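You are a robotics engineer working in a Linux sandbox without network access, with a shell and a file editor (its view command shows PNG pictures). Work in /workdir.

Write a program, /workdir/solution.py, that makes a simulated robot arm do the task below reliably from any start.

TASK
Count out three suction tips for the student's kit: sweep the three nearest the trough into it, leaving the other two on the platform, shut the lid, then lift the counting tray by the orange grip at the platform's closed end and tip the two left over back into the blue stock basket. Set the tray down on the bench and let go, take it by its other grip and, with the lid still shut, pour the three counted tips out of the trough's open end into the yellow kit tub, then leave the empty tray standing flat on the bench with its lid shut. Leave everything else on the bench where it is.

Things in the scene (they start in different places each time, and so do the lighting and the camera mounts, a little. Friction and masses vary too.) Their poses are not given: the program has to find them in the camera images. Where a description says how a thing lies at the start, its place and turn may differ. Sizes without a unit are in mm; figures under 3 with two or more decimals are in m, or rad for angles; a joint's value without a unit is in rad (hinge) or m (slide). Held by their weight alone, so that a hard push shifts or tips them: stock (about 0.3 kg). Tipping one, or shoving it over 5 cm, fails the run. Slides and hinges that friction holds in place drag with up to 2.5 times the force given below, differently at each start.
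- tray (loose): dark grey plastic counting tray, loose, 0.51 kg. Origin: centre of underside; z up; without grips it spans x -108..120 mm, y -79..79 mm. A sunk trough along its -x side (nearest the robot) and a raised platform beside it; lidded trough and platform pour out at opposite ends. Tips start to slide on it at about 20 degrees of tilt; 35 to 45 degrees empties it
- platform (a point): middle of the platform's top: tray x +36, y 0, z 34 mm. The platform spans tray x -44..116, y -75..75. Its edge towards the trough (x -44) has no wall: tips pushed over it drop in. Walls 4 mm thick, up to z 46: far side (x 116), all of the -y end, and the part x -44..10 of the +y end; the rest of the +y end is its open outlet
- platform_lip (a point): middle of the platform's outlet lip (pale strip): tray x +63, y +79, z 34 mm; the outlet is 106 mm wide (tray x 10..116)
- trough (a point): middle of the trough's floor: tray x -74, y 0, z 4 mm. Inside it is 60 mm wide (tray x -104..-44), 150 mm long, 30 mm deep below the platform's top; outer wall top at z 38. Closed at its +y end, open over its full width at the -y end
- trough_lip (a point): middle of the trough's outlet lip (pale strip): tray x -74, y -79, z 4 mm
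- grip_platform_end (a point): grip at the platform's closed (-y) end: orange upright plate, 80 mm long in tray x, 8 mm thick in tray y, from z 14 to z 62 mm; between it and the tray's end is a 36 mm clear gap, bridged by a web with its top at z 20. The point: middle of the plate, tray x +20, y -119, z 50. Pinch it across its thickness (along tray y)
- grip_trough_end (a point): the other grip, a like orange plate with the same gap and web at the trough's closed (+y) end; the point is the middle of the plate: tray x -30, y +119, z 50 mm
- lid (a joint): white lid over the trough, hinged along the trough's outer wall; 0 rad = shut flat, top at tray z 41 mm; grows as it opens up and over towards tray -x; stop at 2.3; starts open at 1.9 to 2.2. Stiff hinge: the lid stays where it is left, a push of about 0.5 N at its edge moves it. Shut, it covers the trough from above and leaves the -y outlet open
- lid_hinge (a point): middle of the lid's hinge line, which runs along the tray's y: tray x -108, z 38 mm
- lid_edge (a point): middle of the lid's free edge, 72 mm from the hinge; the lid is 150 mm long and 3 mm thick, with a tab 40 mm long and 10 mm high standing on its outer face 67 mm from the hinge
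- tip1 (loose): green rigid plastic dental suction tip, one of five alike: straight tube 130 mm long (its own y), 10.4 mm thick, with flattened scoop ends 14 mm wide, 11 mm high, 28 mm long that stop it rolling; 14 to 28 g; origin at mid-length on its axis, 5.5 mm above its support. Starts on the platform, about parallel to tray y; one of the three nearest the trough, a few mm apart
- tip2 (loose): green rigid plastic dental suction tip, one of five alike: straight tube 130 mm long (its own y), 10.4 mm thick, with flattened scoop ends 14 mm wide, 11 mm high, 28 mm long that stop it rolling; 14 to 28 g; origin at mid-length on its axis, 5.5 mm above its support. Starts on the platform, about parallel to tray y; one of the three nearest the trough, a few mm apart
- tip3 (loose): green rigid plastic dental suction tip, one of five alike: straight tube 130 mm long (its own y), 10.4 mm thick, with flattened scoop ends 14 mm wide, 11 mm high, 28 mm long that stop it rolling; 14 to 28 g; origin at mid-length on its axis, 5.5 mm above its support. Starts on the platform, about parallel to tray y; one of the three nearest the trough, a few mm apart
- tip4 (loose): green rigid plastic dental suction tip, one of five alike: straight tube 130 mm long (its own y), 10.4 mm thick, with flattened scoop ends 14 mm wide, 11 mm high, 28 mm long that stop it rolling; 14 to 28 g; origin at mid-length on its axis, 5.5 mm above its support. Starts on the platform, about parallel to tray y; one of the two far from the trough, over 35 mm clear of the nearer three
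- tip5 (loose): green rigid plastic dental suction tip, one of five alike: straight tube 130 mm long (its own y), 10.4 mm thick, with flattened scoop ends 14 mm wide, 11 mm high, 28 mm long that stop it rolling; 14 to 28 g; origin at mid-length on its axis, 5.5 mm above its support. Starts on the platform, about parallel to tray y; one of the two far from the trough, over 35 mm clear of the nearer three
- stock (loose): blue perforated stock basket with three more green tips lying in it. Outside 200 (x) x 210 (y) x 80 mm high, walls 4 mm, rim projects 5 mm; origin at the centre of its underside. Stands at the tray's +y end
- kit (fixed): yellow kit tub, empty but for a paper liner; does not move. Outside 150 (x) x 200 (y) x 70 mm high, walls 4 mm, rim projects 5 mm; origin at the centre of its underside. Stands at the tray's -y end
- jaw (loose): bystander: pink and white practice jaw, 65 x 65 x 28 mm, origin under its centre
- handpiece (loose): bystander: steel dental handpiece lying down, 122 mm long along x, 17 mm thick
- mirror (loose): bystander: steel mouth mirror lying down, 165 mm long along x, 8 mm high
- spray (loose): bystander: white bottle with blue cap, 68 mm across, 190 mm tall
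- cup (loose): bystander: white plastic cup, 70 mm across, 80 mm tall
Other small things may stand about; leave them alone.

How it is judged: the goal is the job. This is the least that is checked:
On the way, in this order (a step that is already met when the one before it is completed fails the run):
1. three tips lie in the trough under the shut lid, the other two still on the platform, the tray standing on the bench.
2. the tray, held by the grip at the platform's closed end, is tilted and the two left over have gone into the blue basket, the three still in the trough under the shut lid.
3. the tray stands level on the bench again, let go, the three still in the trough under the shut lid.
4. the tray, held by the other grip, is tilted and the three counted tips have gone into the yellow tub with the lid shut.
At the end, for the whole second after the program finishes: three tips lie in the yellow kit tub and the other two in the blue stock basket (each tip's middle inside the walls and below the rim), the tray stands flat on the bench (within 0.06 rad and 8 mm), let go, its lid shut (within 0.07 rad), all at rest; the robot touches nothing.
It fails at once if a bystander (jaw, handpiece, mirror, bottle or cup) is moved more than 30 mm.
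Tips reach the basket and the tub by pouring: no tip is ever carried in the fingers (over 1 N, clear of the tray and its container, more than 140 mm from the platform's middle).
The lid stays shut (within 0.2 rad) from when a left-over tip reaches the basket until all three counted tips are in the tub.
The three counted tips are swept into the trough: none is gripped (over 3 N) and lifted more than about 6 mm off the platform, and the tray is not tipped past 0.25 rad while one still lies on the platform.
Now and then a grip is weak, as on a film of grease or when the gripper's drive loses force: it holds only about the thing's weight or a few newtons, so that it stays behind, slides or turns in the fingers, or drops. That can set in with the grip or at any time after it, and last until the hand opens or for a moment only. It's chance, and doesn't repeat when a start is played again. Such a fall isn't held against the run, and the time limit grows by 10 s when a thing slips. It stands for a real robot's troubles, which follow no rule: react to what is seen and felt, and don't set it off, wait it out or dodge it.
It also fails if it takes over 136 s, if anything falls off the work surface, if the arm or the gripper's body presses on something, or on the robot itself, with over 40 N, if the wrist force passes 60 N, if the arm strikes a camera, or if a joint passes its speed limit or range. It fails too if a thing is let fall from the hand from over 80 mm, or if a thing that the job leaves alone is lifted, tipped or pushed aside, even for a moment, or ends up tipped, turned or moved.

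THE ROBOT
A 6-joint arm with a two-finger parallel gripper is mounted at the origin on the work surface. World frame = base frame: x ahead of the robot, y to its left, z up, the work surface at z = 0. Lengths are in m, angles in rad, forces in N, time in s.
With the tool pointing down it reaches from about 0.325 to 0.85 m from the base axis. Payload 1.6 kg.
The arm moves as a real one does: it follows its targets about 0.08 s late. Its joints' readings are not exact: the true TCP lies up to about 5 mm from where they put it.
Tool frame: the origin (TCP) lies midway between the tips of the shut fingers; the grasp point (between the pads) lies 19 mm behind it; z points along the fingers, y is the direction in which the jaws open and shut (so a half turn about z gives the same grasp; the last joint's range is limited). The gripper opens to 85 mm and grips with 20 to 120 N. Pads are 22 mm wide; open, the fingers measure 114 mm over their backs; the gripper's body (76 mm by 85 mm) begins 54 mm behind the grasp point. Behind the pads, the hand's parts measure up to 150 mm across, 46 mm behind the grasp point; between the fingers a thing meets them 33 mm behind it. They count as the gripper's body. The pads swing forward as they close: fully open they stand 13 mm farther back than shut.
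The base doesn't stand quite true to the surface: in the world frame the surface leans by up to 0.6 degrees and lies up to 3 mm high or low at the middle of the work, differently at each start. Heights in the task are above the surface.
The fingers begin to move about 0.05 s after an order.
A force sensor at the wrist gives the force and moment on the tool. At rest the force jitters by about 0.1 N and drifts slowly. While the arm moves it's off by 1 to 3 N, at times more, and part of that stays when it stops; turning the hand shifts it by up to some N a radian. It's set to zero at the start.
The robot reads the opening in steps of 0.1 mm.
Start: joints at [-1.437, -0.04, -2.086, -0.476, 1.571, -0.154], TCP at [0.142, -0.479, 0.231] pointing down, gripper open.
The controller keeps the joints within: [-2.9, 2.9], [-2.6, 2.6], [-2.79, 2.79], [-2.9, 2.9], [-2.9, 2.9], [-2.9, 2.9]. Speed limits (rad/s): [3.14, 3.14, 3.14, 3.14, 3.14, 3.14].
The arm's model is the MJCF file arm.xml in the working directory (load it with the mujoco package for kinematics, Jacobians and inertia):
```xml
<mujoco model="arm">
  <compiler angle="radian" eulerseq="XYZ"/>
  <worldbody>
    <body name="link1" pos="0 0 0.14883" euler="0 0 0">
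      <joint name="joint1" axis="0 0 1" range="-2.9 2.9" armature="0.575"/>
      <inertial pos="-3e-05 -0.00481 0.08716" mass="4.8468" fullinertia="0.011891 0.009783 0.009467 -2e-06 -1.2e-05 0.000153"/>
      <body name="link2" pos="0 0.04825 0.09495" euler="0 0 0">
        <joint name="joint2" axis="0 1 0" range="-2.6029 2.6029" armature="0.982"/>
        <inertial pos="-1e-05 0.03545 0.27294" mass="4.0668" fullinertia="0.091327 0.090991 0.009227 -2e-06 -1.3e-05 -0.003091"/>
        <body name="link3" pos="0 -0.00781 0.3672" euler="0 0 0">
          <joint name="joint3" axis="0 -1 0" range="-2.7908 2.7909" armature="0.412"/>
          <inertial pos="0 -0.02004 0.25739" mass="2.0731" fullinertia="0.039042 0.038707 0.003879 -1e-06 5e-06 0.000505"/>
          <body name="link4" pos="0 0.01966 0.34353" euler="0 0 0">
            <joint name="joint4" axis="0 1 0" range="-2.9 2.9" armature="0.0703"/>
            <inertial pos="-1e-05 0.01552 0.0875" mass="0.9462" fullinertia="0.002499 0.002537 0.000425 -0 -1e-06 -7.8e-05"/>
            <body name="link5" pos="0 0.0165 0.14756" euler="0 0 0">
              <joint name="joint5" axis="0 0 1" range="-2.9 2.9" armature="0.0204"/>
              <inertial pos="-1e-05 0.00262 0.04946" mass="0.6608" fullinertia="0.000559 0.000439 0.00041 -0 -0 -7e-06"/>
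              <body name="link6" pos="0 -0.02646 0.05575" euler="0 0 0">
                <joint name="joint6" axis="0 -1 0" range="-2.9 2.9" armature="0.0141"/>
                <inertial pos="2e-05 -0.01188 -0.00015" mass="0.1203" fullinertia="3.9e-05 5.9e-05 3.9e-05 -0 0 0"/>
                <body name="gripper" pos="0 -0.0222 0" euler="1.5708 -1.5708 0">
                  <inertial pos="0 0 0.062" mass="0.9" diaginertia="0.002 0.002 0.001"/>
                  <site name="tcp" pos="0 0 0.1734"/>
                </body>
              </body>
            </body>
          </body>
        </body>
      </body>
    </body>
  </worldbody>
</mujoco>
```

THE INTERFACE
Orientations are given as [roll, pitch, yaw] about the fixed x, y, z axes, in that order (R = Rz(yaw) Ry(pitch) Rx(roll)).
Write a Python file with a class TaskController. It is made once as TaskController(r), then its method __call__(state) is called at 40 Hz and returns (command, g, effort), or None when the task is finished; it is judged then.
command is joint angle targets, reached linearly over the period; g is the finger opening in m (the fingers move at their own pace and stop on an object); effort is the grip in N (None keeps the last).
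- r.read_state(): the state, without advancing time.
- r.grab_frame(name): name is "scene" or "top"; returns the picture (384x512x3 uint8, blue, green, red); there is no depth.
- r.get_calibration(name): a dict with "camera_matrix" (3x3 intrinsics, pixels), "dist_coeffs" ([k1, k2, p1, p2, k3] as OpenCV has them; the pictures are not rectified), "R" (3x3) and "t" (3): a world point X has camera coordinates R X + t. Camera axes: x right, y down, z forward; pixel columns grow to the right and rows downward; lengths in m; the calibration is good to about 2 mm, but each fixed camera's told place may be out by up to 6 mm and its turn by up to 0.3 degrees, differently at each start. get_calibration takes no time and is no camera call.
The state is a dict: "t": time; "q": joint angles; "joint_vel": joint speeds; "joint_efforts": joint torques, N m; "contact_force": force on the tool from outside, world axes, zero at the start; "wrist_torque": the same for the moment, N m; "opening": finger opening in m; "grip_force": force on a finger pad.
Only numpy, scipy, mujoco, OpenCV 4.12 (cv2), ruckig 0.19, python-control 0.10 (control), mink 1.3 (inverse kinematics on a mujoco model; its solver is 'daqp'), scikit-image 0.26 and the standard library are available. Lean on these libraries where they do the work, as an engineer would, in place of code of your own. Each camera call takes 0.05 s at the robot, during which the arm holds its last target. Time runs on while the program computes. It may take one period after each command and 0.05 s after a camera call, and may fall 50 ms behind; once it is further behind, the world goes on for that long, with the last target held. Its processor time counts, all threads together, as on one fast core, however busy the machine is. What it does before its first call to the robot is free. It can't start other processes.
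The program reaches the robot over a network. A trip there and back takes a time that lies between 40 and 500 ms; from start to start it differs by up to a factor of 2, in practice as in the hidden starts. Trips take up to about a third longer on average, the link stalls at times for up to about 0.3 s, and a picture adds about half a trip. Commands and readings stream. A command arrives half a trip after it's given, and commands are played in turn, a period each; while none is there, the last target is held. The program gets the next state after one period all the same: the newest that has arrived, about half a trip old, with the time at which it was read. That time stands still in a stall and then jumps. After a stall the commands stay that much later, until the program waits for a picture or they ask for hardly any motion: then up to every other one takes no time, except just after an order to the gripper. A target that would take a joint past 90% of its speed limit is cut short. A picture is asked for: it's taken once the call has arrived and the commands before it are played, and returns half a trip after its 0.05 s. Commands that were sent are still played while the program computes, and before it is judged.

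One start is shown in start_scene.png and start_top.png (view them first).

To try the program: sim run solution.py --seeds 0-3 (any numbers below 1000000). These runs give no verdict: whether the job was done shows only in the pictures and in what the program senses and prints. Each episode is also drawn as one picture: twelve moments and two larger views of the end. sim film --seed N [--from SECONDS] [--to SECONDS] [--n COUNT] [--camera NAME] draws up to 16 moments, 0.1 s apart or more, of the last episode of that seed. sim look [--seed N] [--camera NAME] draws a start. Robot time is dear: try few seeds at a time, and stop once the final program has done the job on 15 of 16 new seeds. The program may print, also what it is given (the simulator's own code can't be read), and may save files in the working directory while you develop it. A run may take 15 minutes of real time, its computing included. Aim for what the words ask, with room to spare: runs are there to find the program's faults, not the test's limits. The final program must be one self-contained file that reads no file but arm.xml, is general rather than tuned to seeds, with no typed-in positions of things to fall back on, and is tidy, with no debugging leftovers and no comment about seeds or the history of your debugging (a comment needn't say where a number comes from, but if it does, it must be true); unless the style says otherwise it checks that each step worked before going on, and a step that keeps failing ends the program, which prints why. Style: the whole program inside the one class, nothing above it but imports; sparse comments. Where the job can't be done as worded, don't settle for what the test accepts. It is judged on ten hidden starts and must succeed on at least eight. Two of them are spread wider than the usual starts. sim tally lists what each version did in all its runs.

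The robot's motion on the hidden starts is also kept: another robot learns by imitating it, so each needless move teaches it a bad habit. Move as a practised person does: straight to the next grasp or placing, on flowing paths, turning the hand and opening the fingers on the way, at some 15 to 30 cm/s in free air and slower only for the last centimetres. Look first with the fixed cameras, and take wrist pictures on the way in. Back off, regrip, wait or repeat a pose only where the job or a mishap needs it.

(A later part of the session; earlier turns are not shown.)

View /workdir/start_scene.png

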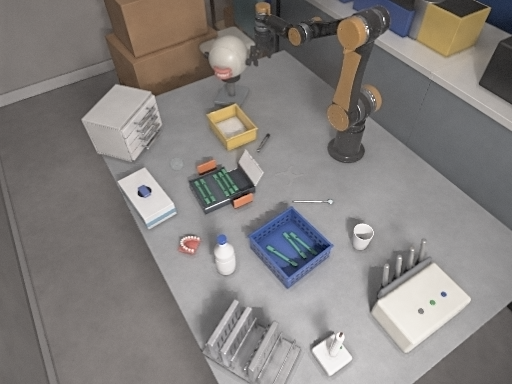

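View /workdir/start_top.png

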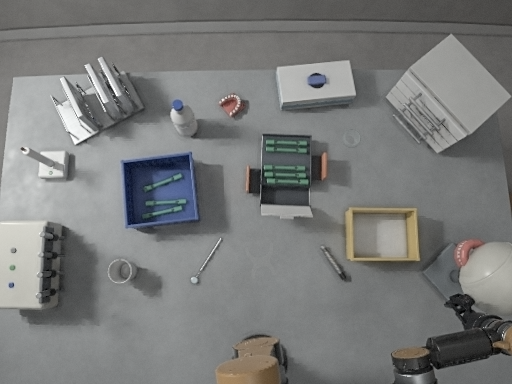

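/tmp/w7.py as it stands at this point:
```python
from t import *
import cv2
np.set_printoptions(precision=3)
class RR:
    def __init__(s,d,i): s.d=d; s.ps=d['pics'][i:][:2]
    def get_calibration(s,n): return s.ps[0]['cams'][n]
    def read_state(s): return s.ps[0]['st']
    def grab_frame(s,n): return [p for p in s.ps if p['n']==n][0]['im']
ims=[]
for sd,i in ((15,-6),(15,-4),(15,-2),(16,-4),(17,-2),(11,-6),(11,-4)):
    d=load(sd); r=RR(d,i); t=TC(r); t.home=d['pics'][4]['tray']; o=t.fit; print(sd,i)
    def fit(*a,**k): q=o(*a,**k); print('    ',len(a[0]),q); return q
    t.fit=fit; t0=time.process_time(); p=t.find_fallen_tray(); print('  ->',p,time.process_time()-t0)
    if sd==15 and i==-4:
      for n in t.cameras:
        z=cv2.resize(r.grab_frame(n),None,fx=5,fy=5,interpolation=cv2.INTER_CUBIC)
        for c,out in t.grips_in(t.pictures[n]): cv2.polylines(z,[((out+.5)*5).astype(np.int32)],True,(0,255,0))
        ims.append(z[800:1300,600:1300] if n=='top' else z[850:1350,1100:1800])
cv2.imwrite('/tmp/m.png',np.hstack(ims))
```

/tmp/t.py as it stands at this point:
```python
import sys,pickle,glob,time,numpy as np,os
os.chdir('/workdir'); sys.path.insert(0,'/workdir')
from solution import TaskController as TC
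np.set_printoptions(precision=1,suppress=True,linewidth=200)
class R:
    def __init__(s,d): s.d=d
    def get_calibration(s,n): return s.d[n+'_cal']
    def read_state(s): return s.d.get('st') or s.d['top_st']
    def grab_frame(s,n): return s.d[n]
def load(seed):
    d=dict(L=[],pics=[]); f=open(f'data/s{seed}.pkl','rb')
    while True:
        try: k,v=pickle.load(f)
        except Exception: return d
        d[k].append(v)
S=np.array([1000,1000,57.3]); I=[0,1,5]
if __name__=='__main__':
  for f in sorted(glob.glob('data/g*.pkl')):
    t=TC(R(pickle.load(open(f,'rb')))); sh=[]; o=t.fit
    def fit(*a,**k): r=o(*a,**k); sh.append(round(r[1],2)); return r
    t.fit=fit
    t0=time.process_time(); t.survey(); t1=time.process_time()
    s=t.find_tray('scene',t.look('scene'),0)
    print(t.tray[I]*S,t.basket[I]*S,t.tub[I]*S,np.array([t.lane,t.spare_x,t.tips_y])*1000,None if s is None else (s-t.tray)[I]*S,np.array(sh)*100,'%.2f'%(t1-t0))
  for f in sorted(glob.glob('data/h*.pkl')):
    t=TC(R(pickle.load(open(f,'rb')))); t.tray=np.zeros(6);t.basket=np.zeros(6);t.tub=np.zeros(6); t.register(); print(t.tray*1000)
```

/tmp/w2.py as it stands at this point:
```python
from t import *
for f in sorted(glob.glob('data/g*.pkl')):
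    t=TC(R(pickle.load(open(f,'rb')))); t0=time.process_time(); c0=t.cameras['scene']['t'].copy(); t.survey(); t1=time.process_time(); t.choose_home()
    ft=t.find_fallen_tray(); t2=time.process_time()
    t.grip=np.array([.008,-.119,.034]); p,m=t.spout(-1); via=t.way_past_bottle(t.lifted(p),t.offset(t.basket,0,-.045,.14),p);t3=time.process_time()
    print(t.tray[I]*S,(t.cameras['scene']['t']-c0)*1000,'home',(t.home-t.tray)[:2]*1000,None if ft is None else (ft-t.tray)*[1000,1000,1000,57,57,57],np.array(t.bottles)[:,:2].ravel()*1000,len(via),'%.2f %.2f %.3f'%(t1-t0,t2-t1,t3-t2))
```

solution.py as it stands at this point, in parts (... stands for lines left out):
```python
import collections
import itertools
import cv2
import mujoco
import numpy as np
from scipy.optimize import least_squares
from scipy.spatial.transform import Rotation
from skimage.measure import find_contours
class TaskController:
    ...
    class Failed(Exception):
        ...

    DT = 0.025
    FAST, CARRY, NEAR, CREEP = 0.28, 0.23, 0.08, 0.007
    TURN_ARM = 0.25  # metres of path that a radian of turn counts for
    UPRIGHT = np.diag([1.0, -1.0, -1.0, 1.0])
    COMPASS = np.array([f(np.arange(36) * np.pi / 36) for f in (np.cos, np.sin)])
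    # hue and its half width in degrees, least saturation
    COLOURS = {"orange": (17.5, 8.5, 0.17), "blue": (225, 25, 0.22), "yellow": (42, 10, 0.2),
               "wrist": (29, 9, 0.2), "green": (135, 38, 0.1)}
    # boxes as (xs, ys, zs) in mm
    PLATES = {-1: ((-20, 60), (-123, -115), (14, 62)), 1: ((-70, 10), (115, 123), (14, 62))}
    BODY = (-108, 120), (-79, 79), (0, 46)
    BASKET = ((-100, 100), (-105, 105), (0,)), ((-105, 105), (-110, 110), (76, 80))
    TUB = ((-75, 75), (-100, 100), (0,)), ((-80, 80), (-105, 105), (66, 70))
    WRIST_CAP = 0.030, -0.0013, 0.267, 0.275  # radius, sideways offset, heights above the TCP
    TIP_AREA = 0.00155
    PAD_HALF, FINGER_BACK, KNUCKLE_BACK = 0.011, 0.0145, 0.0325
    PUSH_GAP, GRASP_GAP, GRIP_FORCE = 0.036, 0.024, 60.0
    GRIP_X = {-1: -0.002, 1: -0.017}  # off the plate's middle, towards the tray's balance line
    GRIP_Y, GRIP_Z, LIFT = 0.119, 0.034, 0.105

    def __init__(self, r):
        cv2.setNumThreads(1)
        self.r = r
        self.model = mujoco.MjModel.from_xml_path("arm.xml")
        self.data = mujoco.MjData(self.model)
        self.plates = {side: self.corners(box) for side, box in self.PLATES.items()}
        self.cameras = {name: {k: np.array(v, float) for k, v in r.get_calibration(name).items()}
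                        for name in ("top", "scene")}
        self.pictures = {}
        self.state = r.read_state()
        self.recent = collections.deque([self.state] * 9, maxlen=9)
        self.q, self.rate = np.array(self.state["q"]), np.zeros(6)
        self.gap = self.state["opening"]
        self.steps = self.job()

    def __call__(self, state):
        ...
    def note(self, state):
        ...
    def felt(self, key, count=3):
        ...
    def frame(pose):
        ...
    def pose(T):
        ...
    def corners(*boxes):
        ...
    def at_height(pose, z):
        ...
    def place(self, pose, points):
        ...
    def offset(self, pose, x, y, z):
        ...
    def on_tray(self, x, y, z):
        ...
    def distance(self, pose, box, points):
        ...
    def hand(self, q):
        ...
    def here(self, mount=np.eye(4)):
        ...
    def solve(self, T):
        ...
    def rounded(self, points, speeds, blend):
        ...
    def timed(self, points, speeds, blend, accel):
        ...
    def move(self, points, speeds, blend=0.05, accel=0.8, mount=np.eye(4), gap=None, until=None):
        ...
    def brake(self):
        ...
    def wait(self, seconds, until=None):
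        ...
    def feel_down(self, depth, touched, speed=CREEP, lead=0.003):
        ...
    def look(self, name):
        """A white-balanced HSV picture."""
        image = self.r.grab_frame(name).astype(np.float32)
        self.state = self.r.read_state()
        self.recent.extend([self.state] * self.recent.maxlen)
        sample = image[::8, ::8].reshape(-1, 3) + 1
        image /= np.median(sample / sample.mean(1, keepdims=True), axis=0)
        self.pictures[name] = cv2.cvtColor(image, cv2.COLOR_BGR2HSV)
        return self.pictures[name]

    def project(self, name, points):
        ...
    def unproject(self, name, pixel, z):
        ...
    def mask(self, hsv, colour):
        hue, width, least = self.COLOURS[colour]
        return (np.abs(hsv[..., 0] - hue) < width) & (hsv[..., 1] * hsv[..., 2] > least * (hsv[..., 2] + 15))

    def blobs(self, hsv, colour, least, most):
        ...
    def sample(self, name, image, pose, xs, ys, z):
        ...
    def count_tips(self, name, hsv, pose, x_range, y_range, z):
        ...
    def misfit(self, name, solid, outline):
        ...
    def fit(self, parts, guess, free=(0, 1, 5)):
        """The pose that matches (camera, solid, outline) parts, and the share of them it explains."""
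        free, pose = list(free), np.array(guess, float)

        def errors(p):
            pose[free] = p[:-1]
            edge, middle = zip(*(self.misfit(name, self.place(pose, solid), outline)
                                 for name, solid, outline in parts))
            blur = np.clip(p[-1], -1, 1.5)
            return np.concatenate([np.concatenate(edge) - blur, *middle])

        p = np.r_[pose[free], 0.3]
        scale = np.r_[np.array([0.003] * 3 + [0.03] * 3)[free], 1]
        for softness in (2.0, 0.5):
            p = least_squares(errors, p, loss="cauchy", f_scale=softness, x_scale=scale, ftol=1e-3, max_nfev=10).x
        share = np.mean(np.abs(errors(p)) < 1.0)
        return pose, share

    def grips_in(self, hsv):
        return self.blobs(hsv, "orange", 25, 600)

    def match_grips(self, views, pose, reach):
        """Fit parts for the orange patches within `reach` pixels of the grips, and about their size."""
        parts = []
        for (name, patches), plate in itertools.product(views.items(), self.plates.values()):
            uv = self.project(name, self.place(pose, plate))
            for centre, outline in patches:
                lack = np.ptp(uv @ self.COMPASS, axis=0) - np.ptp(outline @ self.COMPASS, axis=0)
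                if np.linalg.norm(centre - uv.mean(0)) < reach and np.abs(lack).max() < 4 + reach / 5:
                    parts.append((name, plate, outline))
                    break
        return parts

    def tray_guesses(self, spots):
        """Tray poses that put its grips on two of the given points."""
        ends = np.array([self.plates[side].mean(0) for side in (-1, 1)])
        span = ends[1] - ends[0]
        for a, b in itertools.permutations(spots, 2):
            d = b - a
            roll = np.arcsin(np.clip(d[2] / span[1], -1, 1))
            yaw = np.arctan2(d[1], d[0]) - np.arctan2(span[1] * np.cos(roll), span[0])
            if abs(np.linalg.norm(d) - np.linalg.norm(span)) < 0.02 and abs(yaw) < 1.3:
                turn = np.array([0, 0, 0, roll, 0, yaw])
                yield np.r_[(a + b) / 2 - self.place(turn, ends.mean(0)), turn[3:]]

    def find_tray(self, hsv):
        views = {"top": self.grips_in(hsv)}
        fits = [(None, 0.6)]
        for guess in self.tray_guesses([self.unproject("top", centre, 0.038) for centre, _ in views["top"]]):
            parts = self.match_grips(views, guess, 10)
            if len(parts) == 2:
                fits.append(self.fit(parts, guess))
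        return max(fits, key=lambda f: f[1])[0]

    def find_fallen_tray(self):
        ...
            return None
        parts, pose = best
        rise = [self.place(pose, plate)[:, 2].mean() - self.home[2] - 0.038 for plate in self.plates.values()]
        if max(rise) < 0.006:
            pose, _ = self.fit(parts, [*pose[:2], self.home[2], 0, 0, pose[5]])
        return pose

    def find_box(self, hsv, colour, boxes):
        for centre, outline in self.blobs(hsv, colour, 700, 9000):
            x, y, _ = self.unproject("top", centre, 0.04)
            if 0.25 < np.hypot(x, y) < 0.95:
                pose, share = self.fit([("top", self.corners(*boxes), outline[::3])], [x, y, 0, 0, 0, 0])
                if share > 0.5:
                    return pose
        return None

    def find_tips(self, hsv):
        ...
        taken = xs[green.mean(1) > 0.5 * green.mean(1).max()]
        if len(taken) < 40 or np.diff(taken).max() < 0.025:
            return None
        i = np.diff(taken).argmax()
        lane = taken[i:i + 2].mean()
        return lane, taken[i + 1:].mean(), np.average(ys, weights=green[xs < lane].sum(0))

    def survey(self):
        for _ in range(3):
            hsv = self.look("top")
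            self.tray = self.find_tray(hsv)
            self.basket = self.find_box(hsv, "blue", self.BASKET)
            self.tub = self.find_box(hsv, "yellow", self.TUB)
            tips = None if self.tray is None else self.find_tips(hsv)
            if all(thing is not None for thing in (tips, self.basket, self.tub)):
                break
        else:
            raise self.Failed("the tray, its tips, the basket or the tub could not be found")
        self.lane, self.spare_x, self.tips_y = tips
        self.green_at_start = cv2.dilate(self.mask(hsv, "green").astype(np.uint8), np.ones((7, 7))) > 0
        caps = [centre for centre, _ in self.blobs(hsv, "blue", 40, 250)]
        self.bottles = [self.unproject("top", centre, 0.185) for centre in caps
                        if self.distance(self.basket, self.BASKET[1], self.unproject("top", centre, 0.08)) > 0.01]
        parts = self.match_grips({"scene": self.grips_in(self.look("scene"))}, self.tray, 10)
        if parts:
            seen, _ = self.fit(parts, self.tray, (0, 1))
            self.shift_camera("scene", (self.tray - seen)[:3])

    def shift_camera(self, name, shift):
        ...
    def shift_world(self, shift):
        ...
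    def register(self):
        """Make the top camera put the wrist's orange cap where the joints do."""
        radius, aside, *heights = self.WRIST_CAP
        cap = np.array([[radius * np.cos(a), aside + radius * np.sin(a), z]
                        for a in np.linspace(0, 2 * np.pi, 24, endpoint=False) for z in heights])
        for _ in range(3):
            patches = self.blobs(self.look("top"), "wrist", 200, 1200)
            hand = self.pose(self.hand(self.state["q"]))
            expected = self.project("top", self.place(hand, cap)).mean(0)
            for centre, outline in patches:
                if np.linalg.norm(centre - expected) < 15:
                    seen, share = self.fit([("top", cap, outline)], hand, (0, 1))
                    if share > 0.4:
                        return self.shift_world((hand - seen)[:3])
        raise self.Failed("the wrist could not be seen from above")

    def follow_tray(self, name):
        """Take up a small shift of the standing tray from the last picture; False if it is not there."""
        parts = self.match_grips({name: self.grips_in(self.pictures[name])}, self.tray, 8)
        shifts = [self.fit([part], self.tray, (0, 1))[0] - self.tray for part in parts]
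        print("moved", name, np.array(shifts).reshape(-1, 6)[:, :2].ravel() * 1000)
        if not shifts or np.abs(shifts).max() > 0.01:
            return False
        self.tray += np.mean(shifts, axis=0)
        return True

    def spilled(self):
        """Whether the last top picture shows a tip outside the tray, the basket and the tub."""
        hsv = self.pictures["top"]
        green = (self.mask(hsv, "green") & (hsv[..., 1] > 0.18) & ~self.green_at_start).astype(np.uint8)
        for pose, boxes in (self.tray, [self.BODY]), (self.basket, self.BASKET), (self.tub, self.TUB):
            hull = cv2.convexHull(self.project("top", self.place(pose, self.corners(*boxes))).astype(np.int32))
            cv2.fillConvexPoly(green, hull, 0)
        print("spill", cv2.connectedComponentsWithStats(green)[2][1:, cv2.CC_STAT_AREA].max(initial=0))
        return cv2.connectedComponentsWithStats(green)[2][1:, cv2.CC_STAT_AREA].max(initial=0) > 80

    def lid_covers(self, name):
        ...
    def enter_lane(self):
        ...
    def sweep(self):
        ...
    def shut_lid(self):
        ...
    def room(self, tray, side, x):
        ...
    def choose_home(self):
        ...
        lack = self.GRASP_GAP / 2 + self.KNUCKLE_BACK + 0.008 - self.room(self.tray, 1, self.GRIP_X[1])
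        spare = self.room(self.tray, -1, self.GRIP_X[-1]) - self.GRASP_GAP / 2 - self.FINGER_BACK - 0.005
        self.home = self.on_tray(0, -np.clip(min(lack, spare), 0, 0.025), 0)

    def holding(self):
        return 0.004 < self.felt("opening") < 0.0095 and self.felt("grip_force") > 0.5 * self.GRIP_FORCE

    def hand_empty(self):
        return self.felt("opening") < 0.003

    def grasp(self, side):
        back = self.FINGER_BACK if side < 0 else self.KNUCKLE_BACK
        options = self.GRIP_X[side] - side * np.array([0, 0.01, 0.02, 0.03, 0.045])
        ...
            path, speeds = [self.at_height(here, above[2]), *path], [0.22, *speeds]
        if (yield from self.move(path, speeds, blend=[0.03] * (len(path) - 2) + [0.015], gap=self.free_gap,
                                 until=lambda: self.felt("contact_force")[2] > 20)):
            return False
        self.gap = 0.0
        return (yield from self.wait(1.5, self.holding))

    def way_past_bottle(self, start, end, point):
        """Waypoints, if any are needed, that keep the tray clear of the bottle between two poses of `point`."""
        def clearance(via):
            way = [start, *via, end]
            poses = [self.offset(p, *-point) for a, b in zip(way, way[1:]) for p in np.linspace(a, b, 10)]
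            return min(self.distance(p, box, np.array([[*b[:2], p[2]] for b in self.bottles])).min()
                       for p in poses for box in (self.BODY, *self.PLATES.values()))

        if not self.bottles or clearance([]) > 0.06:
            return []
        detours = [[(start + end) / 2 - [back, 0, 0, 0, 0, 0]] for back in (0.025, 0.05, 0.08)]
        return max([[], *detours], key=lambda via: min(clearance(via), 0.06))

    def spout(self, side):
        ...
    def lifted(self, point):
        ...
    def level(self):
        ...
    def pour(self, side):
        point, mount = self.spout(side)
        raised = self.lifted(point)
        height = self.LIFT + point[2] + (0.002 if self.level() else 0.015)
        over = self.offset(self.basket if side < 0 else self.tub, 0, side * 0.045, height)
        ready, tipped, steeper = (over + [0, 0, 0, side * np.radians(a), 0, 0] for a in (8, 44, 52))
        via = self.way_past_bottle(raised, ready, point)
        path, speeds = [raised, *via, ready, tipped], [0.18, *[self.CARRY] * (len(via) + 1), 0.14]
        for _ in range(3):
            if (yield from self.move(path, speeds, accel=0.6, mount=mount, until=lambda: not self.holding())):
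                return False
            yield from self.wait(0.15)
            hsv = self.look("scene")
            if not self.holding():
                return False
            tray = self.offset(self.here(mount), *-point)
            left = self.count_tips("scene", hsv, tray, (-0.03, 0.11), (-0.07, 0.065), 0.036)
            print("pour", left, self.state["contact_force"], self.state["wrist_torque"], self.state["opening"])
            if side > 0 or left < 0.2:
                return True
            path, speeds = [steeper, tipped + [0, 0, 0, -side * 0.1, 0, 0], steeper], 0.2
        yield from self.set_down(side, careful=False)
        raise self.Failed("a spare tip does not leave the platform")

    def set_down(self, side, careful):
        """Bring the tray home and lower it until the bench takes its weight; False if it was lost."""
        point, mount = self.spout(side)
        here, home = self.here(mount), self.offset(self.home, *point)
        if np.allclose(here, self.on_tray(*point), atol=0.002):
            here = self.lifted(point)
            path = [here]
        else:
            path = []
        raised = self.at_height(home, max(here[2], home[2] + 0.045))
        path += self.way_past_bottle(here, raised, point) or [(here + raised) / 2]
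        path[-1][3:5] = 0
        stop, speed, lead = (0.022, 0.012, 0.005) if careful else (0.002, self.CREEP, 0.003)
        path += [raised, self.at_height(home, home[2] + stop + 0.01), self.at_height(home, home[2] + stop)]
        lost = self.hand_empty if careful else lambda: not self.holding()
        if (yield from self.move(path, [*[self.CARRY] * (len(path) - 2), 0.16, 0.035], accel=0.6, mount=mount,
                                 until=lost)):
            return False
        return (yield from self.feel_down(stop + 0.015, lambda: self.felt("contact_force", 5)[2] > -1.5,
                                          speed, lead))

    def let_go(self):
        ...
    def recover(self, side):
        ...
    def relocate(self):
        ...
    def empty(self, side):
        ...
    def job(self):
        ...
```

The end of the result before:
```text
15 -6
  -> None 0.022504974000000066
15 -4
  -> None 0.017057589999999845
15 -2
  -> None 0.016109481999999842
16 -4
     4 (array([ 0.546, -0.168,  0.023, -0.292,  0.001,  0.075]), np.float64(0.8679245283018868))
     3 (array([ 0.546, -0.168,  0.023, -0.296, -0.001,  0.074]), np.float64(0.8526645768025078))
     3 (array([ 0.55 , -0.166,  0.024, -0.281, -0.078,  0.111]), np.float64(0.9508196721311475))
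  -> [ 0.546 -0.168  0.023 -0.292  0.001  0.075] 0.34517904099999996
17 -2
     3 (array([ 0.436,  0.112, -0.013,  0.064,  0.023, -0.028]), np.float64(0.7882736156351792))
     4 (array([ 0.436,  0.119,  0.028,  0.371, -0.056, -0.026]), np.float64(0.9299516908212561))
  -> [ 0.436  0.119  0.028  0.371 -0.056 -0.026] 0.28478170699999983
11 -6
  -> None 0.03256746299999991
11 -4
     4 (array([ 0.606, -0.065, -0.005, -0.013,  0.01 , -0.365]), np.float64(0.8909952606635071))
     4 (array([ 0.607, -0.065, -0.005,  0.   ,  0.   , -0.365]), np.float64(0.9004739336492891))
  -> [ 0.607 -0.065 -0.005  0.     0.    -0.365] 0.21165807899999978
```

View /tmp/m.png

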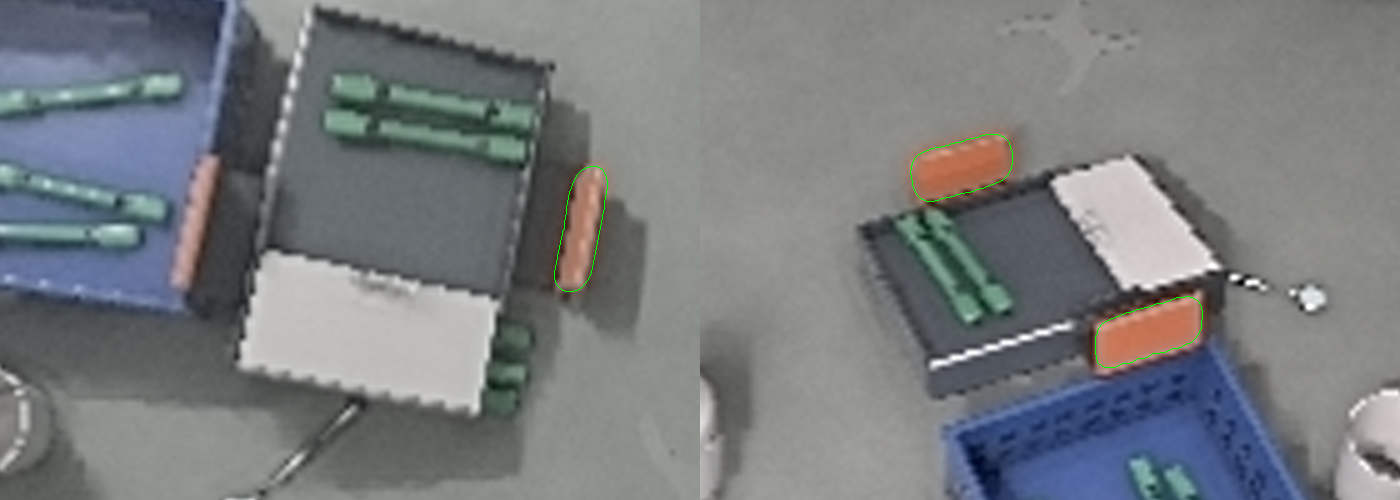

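```bash
cd /workdir; rm inject.json; python - <<'E'
s=open('solution.py').read()
def rep(a,b):
    global s
    assert s.count(a)==1,(s.count(a),a); s=s.replace(a,b)
def between(a,b,new):
    global s
    i=s.index(a); j=s.index(b,i); s=s[:i]+new+s[j:]
rep('''"orange": (17.5, 8.5, 0.17), "blue": (225, 25, 0.22), "yellow": (42, 10, 0.2),
               "wrist": (29, 9, 0.2), "green": (135, 38, 0.1)}''','''"orange": (17.5, 8.5, 0.17), "reddish": (2, 24, 0.14), "blue": (225, 25, 0.22),
               "yellow": (42, 10, 0.2), "wrist": (29, 9, 0.18), "green": (135, 38, 0.1)}''')
rep('''        self.pictures[name] = cv2.cvtColor(image, cv2.COLOR_BGR2HSV)
        return self.pictures[name]''','''        hsv = self.pictures[name] = cv2.cvtColor(image, cv2.COLOR_BGR2HSV)
        hsv[hsv[..., 0] > 300, 0] -= 360
        return hsv''')
rep('''        return (np.abs(hsv[..., 0] - hue) < width) & (hsv[..., 1] * hsv[..., 2] > least * (hsv[..., 2] + 15))''','''        vivid = hsv[..., 1] * hsv[..., 2] > self.vividness * least * (hsv[..., 2] + 15)
        return vivid & (np.abs(hsv[..., 0] - hue) < width)''')
rep("self.pictures = {}","self.pictures, self.vividness = {}, 1.0")
between("    def grips_in","    def tray_guesses",'''    def grips_in(self, hsv):
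        """Patches that may be a grip; seen against the blue basket, one turns reddish."""
        return self.blobs(hsv, "orange", 25, 600) + self.blobs(hsv, "reddish", 25, 600)

    def match_grips(self, views, pose, reach):
        """Parts for `fit`: the patches within `reach` pixels of the grips and nearest their size."""
        parts = []
        for (name, patches), plate in itertools.product(views.items(), self.plates.values()):
            uv = self.project(name, self.place(pose, plate))
            size = np.ptp(uv @ self.COMPASS, axis=0)
            near = [(np.abs(size - np.ptp(outline @ self.COMPASS, axis=0)).max() // 2, outline)
                    for centre, outline in patches if np.linalg.norm(centre - uv.mean(0)) < reach]
            odds, outline = min(near, key=lambda n: n[0], default=(np.inf, None))
            if odds < 3:
                parts.append((name, plate, outline))
        return parts

''')
between("    def find_tray","    def find_box",'''    def best_tray(self, views, guesses, free):
        """The best fit that has both grips, one of them in every view, and its parts."""
        fits = {}
        for guess in guesses:
            parts = self.match_grips(views, guess, 10)
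            key = round(guess[3] / 0.5), *(id(outline) for _, _, outline in parts)
            if len(parts) > len(views) and key not in fits:
                fits[key] = *self.fit(parts, guess, free), parts
        good = [f for f in fits.values() if f[1] > 0.7]
        pose, _, parts = max(good, key=lambda f: (f[1] - 0.5) * len(f[2]), default=(None, 0, []))
        return pose, parts

    def find_tray(self, hsv):
        views = {"top": self.grips_in(hsv)}
        spots = [self.unproject("top", centre, 0.038) for centre, _ in views["top"]]
        return self.best_tray(views, self.tray_guesses(spots), (0, 1, 5))[0]

    def find_fallen_tray(self):
        """The tray's full pose from both cameras, or None."""
        views = {name: self.grips_in(self.look(name)) for name in self.cameras}
        heights = self.home[2] + np.array([0.038, 0.08, 0.12])
        spots = np.array([spot for name, patches in views.items() for centre, _ in patches
                          for spot in self.unproject(name, centre, heights)]).reshape(-1, 3)
        spots = spots[(spots[:, 0] > 0.2) & (np.hypot(*spots.T[:2]) < 0.85)]
        spots = spots[np.unique((spots / 0.015).round(), axis=0, return_index=True)[1]]
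        guesses = (guess + [0, 0, 0, 0, pitch, 0] for guess in self.tray_guesses(spots) for pitch in (0, -0.4, 0.4))
        pose, parts = self.best_tray(views, guesses, range(6))
        if pose is not None:
            rise = max(self.place(pose, plate)[:, 2].mean() for plate in self.plates.values()) - heights[0]
            if rise < 0.006:
                pose, _ = self.fit(parts, [*pose[:2], self.home[2], 0, 0, pose[5]])
        return pose

''')
rep('''            d = b - a
            roll''','''            d = b - a
            if d[1] < 0 or abs(np.linalg.norm(d) - np.linalg.norm(span)) > 0.02:
                continue
            roll''')
rep('''            if abs(np.linalg.norm(d) - np.linalg.norm(span)) < 0.02 and abs(yaw) < 1.3:
                turn = np.array([0, 0, 0, roll, 0, yaw])
                yield np.r_[(a + b) / 2 - self.place(turn, ends.mean(0)), turn[3:]]''','''            turn = np.array([0, 0, 0, roll, 0, yaw])
            yield np.r_[(a + b) / 2 - self.place(turn, ends.mean(0)), turn[3:]]''')
rep('''                pose, share = self.fit([("top", self.corners(*boxes), outline[::3])], [x, y, 0, 0, 0, 0])
''','''                yaw = (np.pi / 4 - np.radians(cv2.minAreaRect(outline.astype(np.float32))[2])) % (np.pi / 2) - np.pi / 4
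                pose, share = self.fit([("top", self.corners(*boxes), outline[::3])], [x, y, 0, 0, 0, yaw])
''')
rep('''    def survey(self):
        for _ in range(3):''','''    def survey(self):
        for self.vividness in (1.0, 0.8, 0.6):''')
rep('''        shifts = [self.fit([part], self.tray, (0, 1))[0] - self.tray for part in parts]
''','''        fits = [self.fit([part], self.tray, (0, 1)) for part in parts]
        shifts = [pose - self.tray for pose, share in fits if share > max(f[1] for f in fits) - 0.05]
''')
rep("(self.tray, [self.BODY]), (self.basket","(self.tray, [self.BODY, self.TROUGH_MOUTH]), (self.basket")
rep("    BASKET =","    TROUGH_MOUTH = (-108, -40), (-140, -79), (0, 20)\n    BASKET =")
rep("    GRIP_Y, GRIP_Z, LIFT = 0.119, 0.034, 0.105\n","    GRIP_Y, GRIP_Z, LIFT = 0.119, 0.034, 0.105\n    INNER_REACH, BOTTLE_BERTH = 0.355, 0.06\n")
rep('''        for _ in range(3):
            yield from self.move([self.on_tray(x, 0, z) for x, z in way], speeds, blend=0.03, gap=self.PUSH_GAP)
''','''        path = [self.on_tray(x, 0, z) for x, z in way]
        for pose in path:  # close to the base, leaning the hand outwards keeps the elbow in range
            pose[4] = np.clip((self.INNER_REACH - np.hypot(*pose[:2])) / 0.25, 0, 0.25)
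        for _ in range(3):
            yield from self.move(path, speeds, blend=0.03, gap=self.PUSH_GAP)
''')
rep('''    def hand_empty''','''    def slid(self):
        """The pads sink in further when the plate has slid towards their tips."""
        return self.felt("opening", 5) < 0.0065

    def hand_empty''')
between("    def way_past_bottle","    def spout",'''    def margin(self, way, point):
        """How well a way for the held tray's `point` keeps off the bottle and the robot's base."""
        trays = [self.offset(p, *-point) for a, b in zip(way, way[1:]) for p in np.linspace(a, b, 6)]
        margins = [np.hypot(*self.place(tray, self.grip)[:2]) - self.INNER_REACH for tray in trays]
        margins += [self.distance(tray, box, np.r_[bottle[:2], tray[2]]) - self.BOTTLE_BERTH
                    for tray in trays for bottle in self.bottles if np.linalg.norm((bottle - tray[:3])[:2]) < 0.25
                    for box in (self.BODY, *self.PLATES.values())]
        return min(margins)

    def clear_way(self, start, ends, point):
        """Middle and end of the most direct way that has its margins, or else of the roomiest."""
        need = min(self.margin([start, start], point), 0.0) - 0.002
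        tried = []
        for end, aside in itertools.product(ends, (0.0, -0.03, 0.03, -0.06)):
            way = [(start + end) / 2 + [aside, 0, 0, 0, 0, 0], end]
            margin = self.margin([start, *way], point)
            if margin >= need:
                return way
            tried.append((round(margin, 3), way))
        return max(tried, key=lambda t: t[0])[1]

''')
between("        height = self.LIFT + point[2]","        for _ in range(3):",'''        height = self.LIFT + point[2] + (0.002 if self.level() else 0.015)
        box = self.basket if side < 0 else self.tub
        middle, over = self.clear_way(raised, [self.offset(box + [0, 0, 0, 0, 0, turn], 0, side * 0.045, height)
                                               for turn in (0, -side * 0.2, side * 0.2, -side * 0.4)], point)
        halfway, ready, tipped, steeper = (pose + [0, 0, 0, side * np.radians(tilt), 0, 0]
                                           for pose, tilt in ((middle, 3), (over, 8), (over, 44), (over, 52)))
        path, speeds = [raised, halfway, ready, tipped], [0.18, self.CARRY, self.CARRY, 0.14]
''')
between("        if np.allclose(here","        stop, speed",'''        path = []
        if np.allclose(here, self.on_tray(*point), atol=0.002):
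            here = self.lifted(point)
            path.append(here)
        middle, raised = self.clear_way(np.r_[here[:3], 0, 0, here[5]],
                                        [self.at_height(home, max(here[2], home[2] + 0.045))], point)
        careful = careful or self.slid()
''')
rep("path += [raised, self.at_height","path += [middle, raised, self.at_height")
rep("lost = self.hand_empty if careful else lambda: not self.holding()","lost = self.hand_empty if careful else lambda: self.slid() or not self.holding()")
open('solution.py','w').write(s)
E
python /tmp/w7.py | grep -v "^     "; python /tmp/w2.py 2>&1 | tail -1
cat > /tmp/w8.py <<'E'
from t import *
import cv2
np.set_printoptions(precision=1)
G=[pickle.load(open(f,'rb')) for f in sorted(glob.glob('data/g*.pkl'))]
def run(d):
    t=TC(R(d)); t0=time.process_time(); t.survey(); return np.r_[t.tray[I]*S,t.basket[I]*S,t.tub[I]*S,t.lane*1000,t.vividness,time.process_time()-t0]
ref=[run(d) for d in G]; print(np.array(ref))
def desat(k): return lambda f:f.mean(2,keepdims=True)*(1-k)+f*k
for n,fn in dict(bright=lambda f:f*1.35,dark=lambda f:f*.5+np.random.randn(*f.shape)*2,desat=desat(.7),desat2=desat(.55),warm=lambda f:f*[.88,1,1.1],cool=lambda f:f*[1.1,1,.9]).items():
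    E=[];bad=0
    for d,r in zip(G,ref):
        d=dict(d)
        for c in('top','scene'): d[c]=np.clip(fn(d[c].astype(float)),0,255).astype(np.uint8)
        try: E.append(np.abs(run(d)-r))
        except TC.Failed: bad+=1
    print(n,bad,np.max(E,0))
E
python /tmp/w8.py
```

```text
15 -6
  -> [ 0.469  0.205  0.021  0.381 -0.093 -0.2  ] 1.3774047139999999
15 -4
  -> [ 0.469  0.205  0.021  0.378 -0.09  -0.199] 1.244968123
15 -2
  -> [ 0.469  0.205  0.022  0.379 -0.087 -0.197] 0.9997939059999998
16 -4
  -> [ 0.546 -0.168  0.023 -0.292  0.001  0.075] 0.9306656200000001
17 -2
  -> [ 0.436  0.119  0.028  0.373 -0.061 -0.029] 1.324290016
11 -6
  -> None 0.06417231400000034
11 -4
  -> [ 0.607 -0.065 -0.005  0.     0.    -0.365] 0.6873957530000006
AttributeError: 'TaskController' object has no attribute 'way_past_bottle'
[[ 607.2   38.9   19.3  597.6  388.7   -9.8  576.3 -301.7    3.8   34.5    1.     0.1]
 [ 624.7   75.7  -21.3  444.6  482.3    5.3  559.4 -255.9  -10.5   38.5    1.     0.1]
 [ 592.2 -118.7  -18.6  621.2  293.6  -11.2  490.9 -376.6    4.9   38.     1.     0.1]
 [ 558.9   75.7  -18.5  435.5  439.9   -4.8  459.  -385.7   12.2   37.5    1.     0.1]
 [ 564.6   64.6    3.3  501.   385.   -13.4  560.8 -374.3    4.5   37.     1.     0.1]
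 [ 589.   -26.9  -10.1  550.   448.5   10.1  384.4 -325.1   -0.3   36.     1.     0.1]
 [ 609.3   16.8   -5.7  548.9  294.8   -9.9  441.8 -397.    -2.    36.     0.6    0.4]
 [ 627.4  -32.3  -12.1  453.8  474.4    4.1  453.6 -412.2  -13.9   37.5    1.     0.1]
 [ 579.8 -132.5   11.6  609.   368.1   11.8  447.  -461.    -0.7   36.5    1.     0.1]
 [ 562.9  -42.4   12.3  467.1  330.8    3.4  443.9 -467.4  -10.4   36.5    1.     0.1]
 [ 611.1  -80.7  -16.   523.5  344.1   -4.6  478.  -373.4   10.5   36.5    1.     0.2]
 [ 602.   -72.4  -20.6  497.7  434.1   10.6  439.9 -447.8  -11.8   37.     1.     0.1]
 [ 560.6   50.   -14.4  571.5  382.8   -2.   472.1 -301.8    7.9   37.     1.     0.1]
 [ 584.8  162.9  -10.5  519.2  438.4   13.4  449.8 -363.6    6.5   37.     1.     0.1]
 [ 613.9  -23.6   15.6  444.4  375.5   -9.5  472.2 -459.5   13.9   37.5    1.     0.1]
 [ 569.1  -12.7  -19.9  514.7  423.3   -7.   478.9 -444.8  -12.    36.     1.     0.1]]
bright 0 [0.4 0.1 0.  0.8 0.8 0.7 1.4 6.1 0.3 0.5 0.4 0.2]
dark 0 [2.2 0.7 1.1 1.4 1.7 0.6 0.8 0.8 0.4 2.  0.4 0.3]
desat 1 [0.6 0.2 0.1 1.1 1.3 1.  1.4 3.3 0.9 1.  0.4 0.2]
desat2 0 [0.3 0.2 0.1 0.7 1.1 0.9 1.2 2.1 0.4 0.5 0.4 0.2]
warm 0 [0.1 0.  0.1 0.2 0.5 0.6 0.1 0.2 0.2 0.5 0.2 0.1]
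cool 0 [0.1 0.1 0.  0.7 0.4 0.6 0.1 0.1 0.1 0.5 0.  0.1]
```

```bash
cd /workdir; cat > /tmp/w9.py <<'E'
from t import *
import cv2
G=[pickle.load(open(f,'rb')) for f in sorted(glob.glob('data/g*.pkl'))]
for k in (6,7):
  t=TC(R(G[k])); o=t.fit
  def fit(*a,**kw): q=o(*a,**kw); print('    ',len(a[0]),np.array(a[1])[I]*S,q[0][I]*S,round(q[1],2)); return q
  t.fit=fit; t.survey(); print()
t=TC(R(G[6])); h=t.look('top'); 
for c in ('orange','reddish'): print([(t.unproject('top',c,.038)*1000,np.ptp(o,axis=0)) for c,o in t.blobs(h,c,25,600)])
E
python /tmp/w9.py
```

```text
     2 [610.2  16.1  -5.2] [609.5  16.7  -5.6] 0.87
     2 [610.7  16.   -5.4] [609.5  16.7  -5.7] 0.88
     1 [559.8 299.7 -12. ] [549.6 295.2  -9.3] 0.48
     1 [ 453.7 -413.5   -2.5] [ 442.2 -397.1    2.5] 0.48
     2 [611.4  15.9  -5.1] [609.3  16.8  -5.7] 0.88
     1 [559.  299.4 -11.3] [549.8 295.   -9.4] 0.48
     1 [ 450.  -408.6   -2.5] [ 441.7 -396.9   -2.1] 0.97
     2 [610.6  15.9  -5.5] [609.3  16.8  -5.7] 0.86
     1 [558.  299.5 -11.3] [548.9 294.8  -9.9] 0.82
     1 [ 448.6 -404.6   -2.6] [ 441.8 -397.    -2. ] 0.98
     2 [609.3  16.8  -5.7] [612.2  10.   -5.7] 0.78

     2 [626.8 -33.5 -11.7] [627.4 -32.3 -12.1] 0.84
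     1 [458.4 478.8  -3.4] [453.8 474.4   4.1] 0.84
     1 [ 459.2 -427.5  -19.4] [ 453.6 -412.2  -13.9] 1.0
     2 [627.4 -32.3 -12.1] [618.7 -31.7 -12.1] 0.99

[(array([ 619.5, -105.6,   38. ]), array([ 7. , 26.7])), (array([591. , 138.6,  38. ]), array([ 7.7, 26.6]))]
[(array([806.2,  60.3,  38. ]), array([17.9, 17.6])), (array([ 620.6, -106. ,   38. ]), array([ 7.1, 26.9])), (array([592. , 138.6,  38. ]), array([ 7.8, 26.8])), (array([ 316.5, -652.3,   38. ]), array([29.2, 27.3]))]
```

```bash
cd /workdir; python - <<'E'
s=open('solution.py').read()
def rep(a,b):
    global s
    assert s.count(a)==1,(s.count(a),a); s=s.replace(a,b)
rep('''            blur = np.clip(p[-1], -1, 1.5)
            return np.concatenate([np.concatenate(edge) - blur, *middle])''','''            blur = p[-1]
            return np.concatenate([np.concatenate(edge) - blur, *middle])''')
rep('''        for softness in (2.0, 0.5):
            p = least_squares(errors, p, loss="cauchy", f_scale=softness, x_scale=scale, ftol=1e-3, max_nfev=10).x''','''        limit = np.r_[np.full(len(free), np.inf), 1.5]
        for loss, softness in ("soft_l1", 1.5), ("cauchy", 0.5):
            p = least_squares(errors, p, bounds=(-limit, limit), loss=loss, f_scale=softness, x_scale=scale,
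                              ftol=2e-3, max_nfev=20).x''')
rep('''            x, y, _ = self.unproject("top", centre, 0.04)
''','''            centre, _, angle = cv2.minAreaRect(outline.astype(np.float32))
            x, y, _ = self.unproject("top", centre, 0.06)
''')
rep("for centre, outline in self.blobs(hsv, colour, 700, 9000)","for _, outline in self.blobs(hsv, colour, 700, 9000)")
rep("np.radians(cv2.minAreaRect(outline.astype(np.float32))[2])","np.radians(angle)")
open('solution.py','w').write(s)
E
python /tmp/w9.py | head -12; python /tmp/w8.py;  python /tmp/w7.py | grep -v "^     "
cat > /tmp/syn.py <<'E'
# kinematic dry run over wide random layouts with a mock plant
from t import *
import mujoco
G=pickle.load(open(sorted(glob.glob('data/g*.pkl'))[0],'rb'))
rng=np.random.default_rng(1); np.set_printoptions(precision=3)
class M(TC):
    def survey(s):
        u=rng.uniform; P=lambda x,y,a:np.array([x,y,0,0,0,a])
        s.tray=P(u(.51,.67),u(-.2,.2),u(-.55,.55)); s.lane,s.spare_x,s.tips_y=.037,.08,0
        while True:
            s.basket=P(u(.39,.66),u(.26,.53),u(-.45,.45)); s.tub=P(u(.33,.62),-u(.23,.52),u(-.45,.45)); s.bottles=[np.array([u(.7,.85),u(.14,.3),.18])]
            if min(s.room(s.tray,k,x) for k in(-1,1) for x in(-.04,0,.04))>.03 and .5<np.hypot(*s.basket[:2])<.78 and .45<np.hypot(*s.tub[:2])<.75 and s.distance(s.tray,s.BODY,s.bottles[0]*[1,1,0])>.06 and s.distance(s.basket,s.BASKET[1],s.bottles[0]*[1,1,0])>.06: break
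            s.tray=P(u(.51,.67),u(-.2,.2),u(-.55,.55))
    def register(s): pass
    def look(s,n): s.pictures[n]=None
    def count_tips(s,n,h,p,xs,*a): return 3 if n=='top' or xs[0]>0 else 0
    def lid_covers(s,n): return True
    def follow_tray(s,n): return True
    def spilled(s): return False
    def feel_down(s,*a,**k): return True; yield
    def shift_world(s,d): pass
    def holding(s): return True
    def slid(s): return False
    def clear_way(s,a,e,p):
        t0=time.process_time(); w=super().clear_way(a,e,p); s.info.append((round(s.margin([a,*w],p)*1e3),round(time.process_time()-t0,2))); return w
bad=0
for i in range(80):
    t=M(R(G)); t.info=[]; st=dict(G['st']); Q=[]
    while True:
        o=t(st)
        if o is None: break
        Q.append(o[0]); st=dict(st,q=o[0],t=st['t']+.025)
    Q=np.array(Q); v=np.abs(np.diff(Q,axis=0)).max()*40/3.14; m=(t.model.jnt_range[:,1]-np.abs(Q)).min(0)
    if len(t.info)<4 or v>.7 or m.min()<.06 or min(a for a,b in t.info)<-15: print(i,len(Q)/40,'v%.2f'%v,m,t.info,t.tray[I],t.basket[I],t.tub[I])
E
python /tmp/syn.py | grep -v "^sweep\|^lidF\|^pour\|^tub"
```

```text
     2 [610.2  16.1  -5.2] [609.5  16.7  -5.6] 0.87
     2 [610.7  16.   -5.4] [609.5  16.7  -5.7] 0.88
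     1 [551.7 297.9 -12. ] [549.2 295.  -10. ] 0.82
     1 [ 442.3 -394.7   -2.5] [ 441.9 -397.    -2.1] 0.99
     2 [609.5  16.7  -5.7] [614.1  12.8  -5.7] 0.88

     2 [626.8 -33.5 -11.7] [627.4 -32.3 -12.1] 0.84
     1 [453.3 474.4  -3.4] [453.8 474.4   4.1] 0.84
     1 [ 451.4 -410.8  -19.4] [ 453.6 -412.2  -13.9] 1.0
     2 [627.4 -32.3 -12.1] [618.7 -31.7 -12.1] 0.99

[(array([ 619.5, -105.6,   38. ]), array([ 7. , 26.7])), (array([591. , 138.6,  38. ]), array([ 7.7, 26.6]))]
[[ 607.2   38.9   19.3  597.6  388.7   -9.8  576.3 -301.7    3.8   34.5    1.     0.1]
 [ 624.7   75.7  -21.3  444.5  482.3    5.2  559.4 -255.9  -10.5   38.5    1.     0.1]
 [ 592.2 -118.7  -18.6  621.2  293.6  -11.2  490.9 -376.6    4.9   38.     1.     0.1]
 [ 558.9   75.7  -18.5  435.5  439.9   -4.8  459.  -385.7   12.2   37.5    1.     0.1]
 [ 564.6   64.6    3.3  501.   385.   -13.4  560.8 -374.3    4.5   37.     1.     0.1]
 [ 589.   -26.9  -10.1  549.8  448.8    9.9  384.4 -325.1   -0.3   36.     1.     0.1]
 [ 609.5   16.7   -5.7  549.2  295.   -10.   441.9 -397.    -2.1   36.     1.     0.2]
 [ 627.4  -32.3  -12.1  453.8  474.4    4.1  453.6 -412.2  -13.9   37.5    1.     0.1]
 [ 579.8 -132.5   11.6  609.   368.1   11.8  447.  -461.    -0.7   36.5    1.     0.1]
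 [ 562.9  -42.4   12.3  467.1  330.8    3.4  443.9 -467.4  -10.4   36.5    1.     0.1]
 [ 611.1  -80.7  -16.   523.5  344.1   -4.6  478.  -373.4   10.5   36.5    1.     0.2]
 [ 602.   -72.4  -20.6  497.7  434.1   10.6  439.9 -447.8  -11.8   37.     1.     0.1]
 [ 560.6   50.   -14.4  570.9  383.    -2.7  472.1 -301.8    7.9   37.     1.     0.1]
 [ 584.7  162.9  -10.5  519.2  438.4   13.4  449.8 -363.6    6.5   37.     1.     0.1]
 [ 613.9  -23.6   15.6  444.5  375.6   -9.4  472.2 -459.5   13.9   37.5    1.     0.1]
 [ 569.1  -12.7  -19.9  514.7  423.3   -7.   478.9 -444.8  -12.    36.     1.     0.1]]
bright 0 [0.4 0.1 0.1 0.2 0.4 0.1 2.5 6.7 0.1 0.5 0.  0.1]
dark 0 [1.3 1.  0.7 0.8 0.9 0.7 0.6 0.6 0.4 1.5 0.2 0.2]
desat 0 [0.6 0.4 0.4 1.3 1.4 0.4 1.4 1.6 0.5 1.  0.2 0.1]
desat2 0 [0.5 0.3 0.1 1.2 1.4 0.3 1.4 1.1 0.4 0.5 0.4 0.2]
warm 0 [0.2 0.  0.1 0.2 0.6 0.6 0.1 0.1 0.1 0.5 0.  0.1]
cool 0 [0.1 0.1 0.  0.2 0.5 0.2 0.1 0.1 0.1 0.5 0.  0.1]
15 -6
  -> [ 0.469  0.205  0.021  0.379 -0.086 -0.197] 1.115910842
15 -4
  -> [ 0.469  0.205  0.021  0.377 -0.085 -0.198] 1.131522226
15 -2
  -> [ 0.469  0.205  0.022  0.378 -0.085 -0.197] 0.994081129
16 -4
  -> [ 0.546 -0.168  0.023 -0.292  0.     0.076] 0.8640316459999999
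17 -2
  -> [ 0.436  0.119  0.028  0.372 -0.057 -0.027] 1.0708932239999998
11 -6
  -> None 0.08100520699999958
11 -4
  -> [ 0.607 -0.065 -0.005  0.     0.    -0.365] 0.686280075
56 26.175 v0.42 [1.462 1.988 0.17  1.706 0.703 2.176] [(-23, 0.01), (-23, 0.0), (191, 0.0), (191, 0.0)] [ 0.559 -0.13  -0.036] [ 0.404  0.313 -0.391] [ 0.463 -0.503 -0.312]
```

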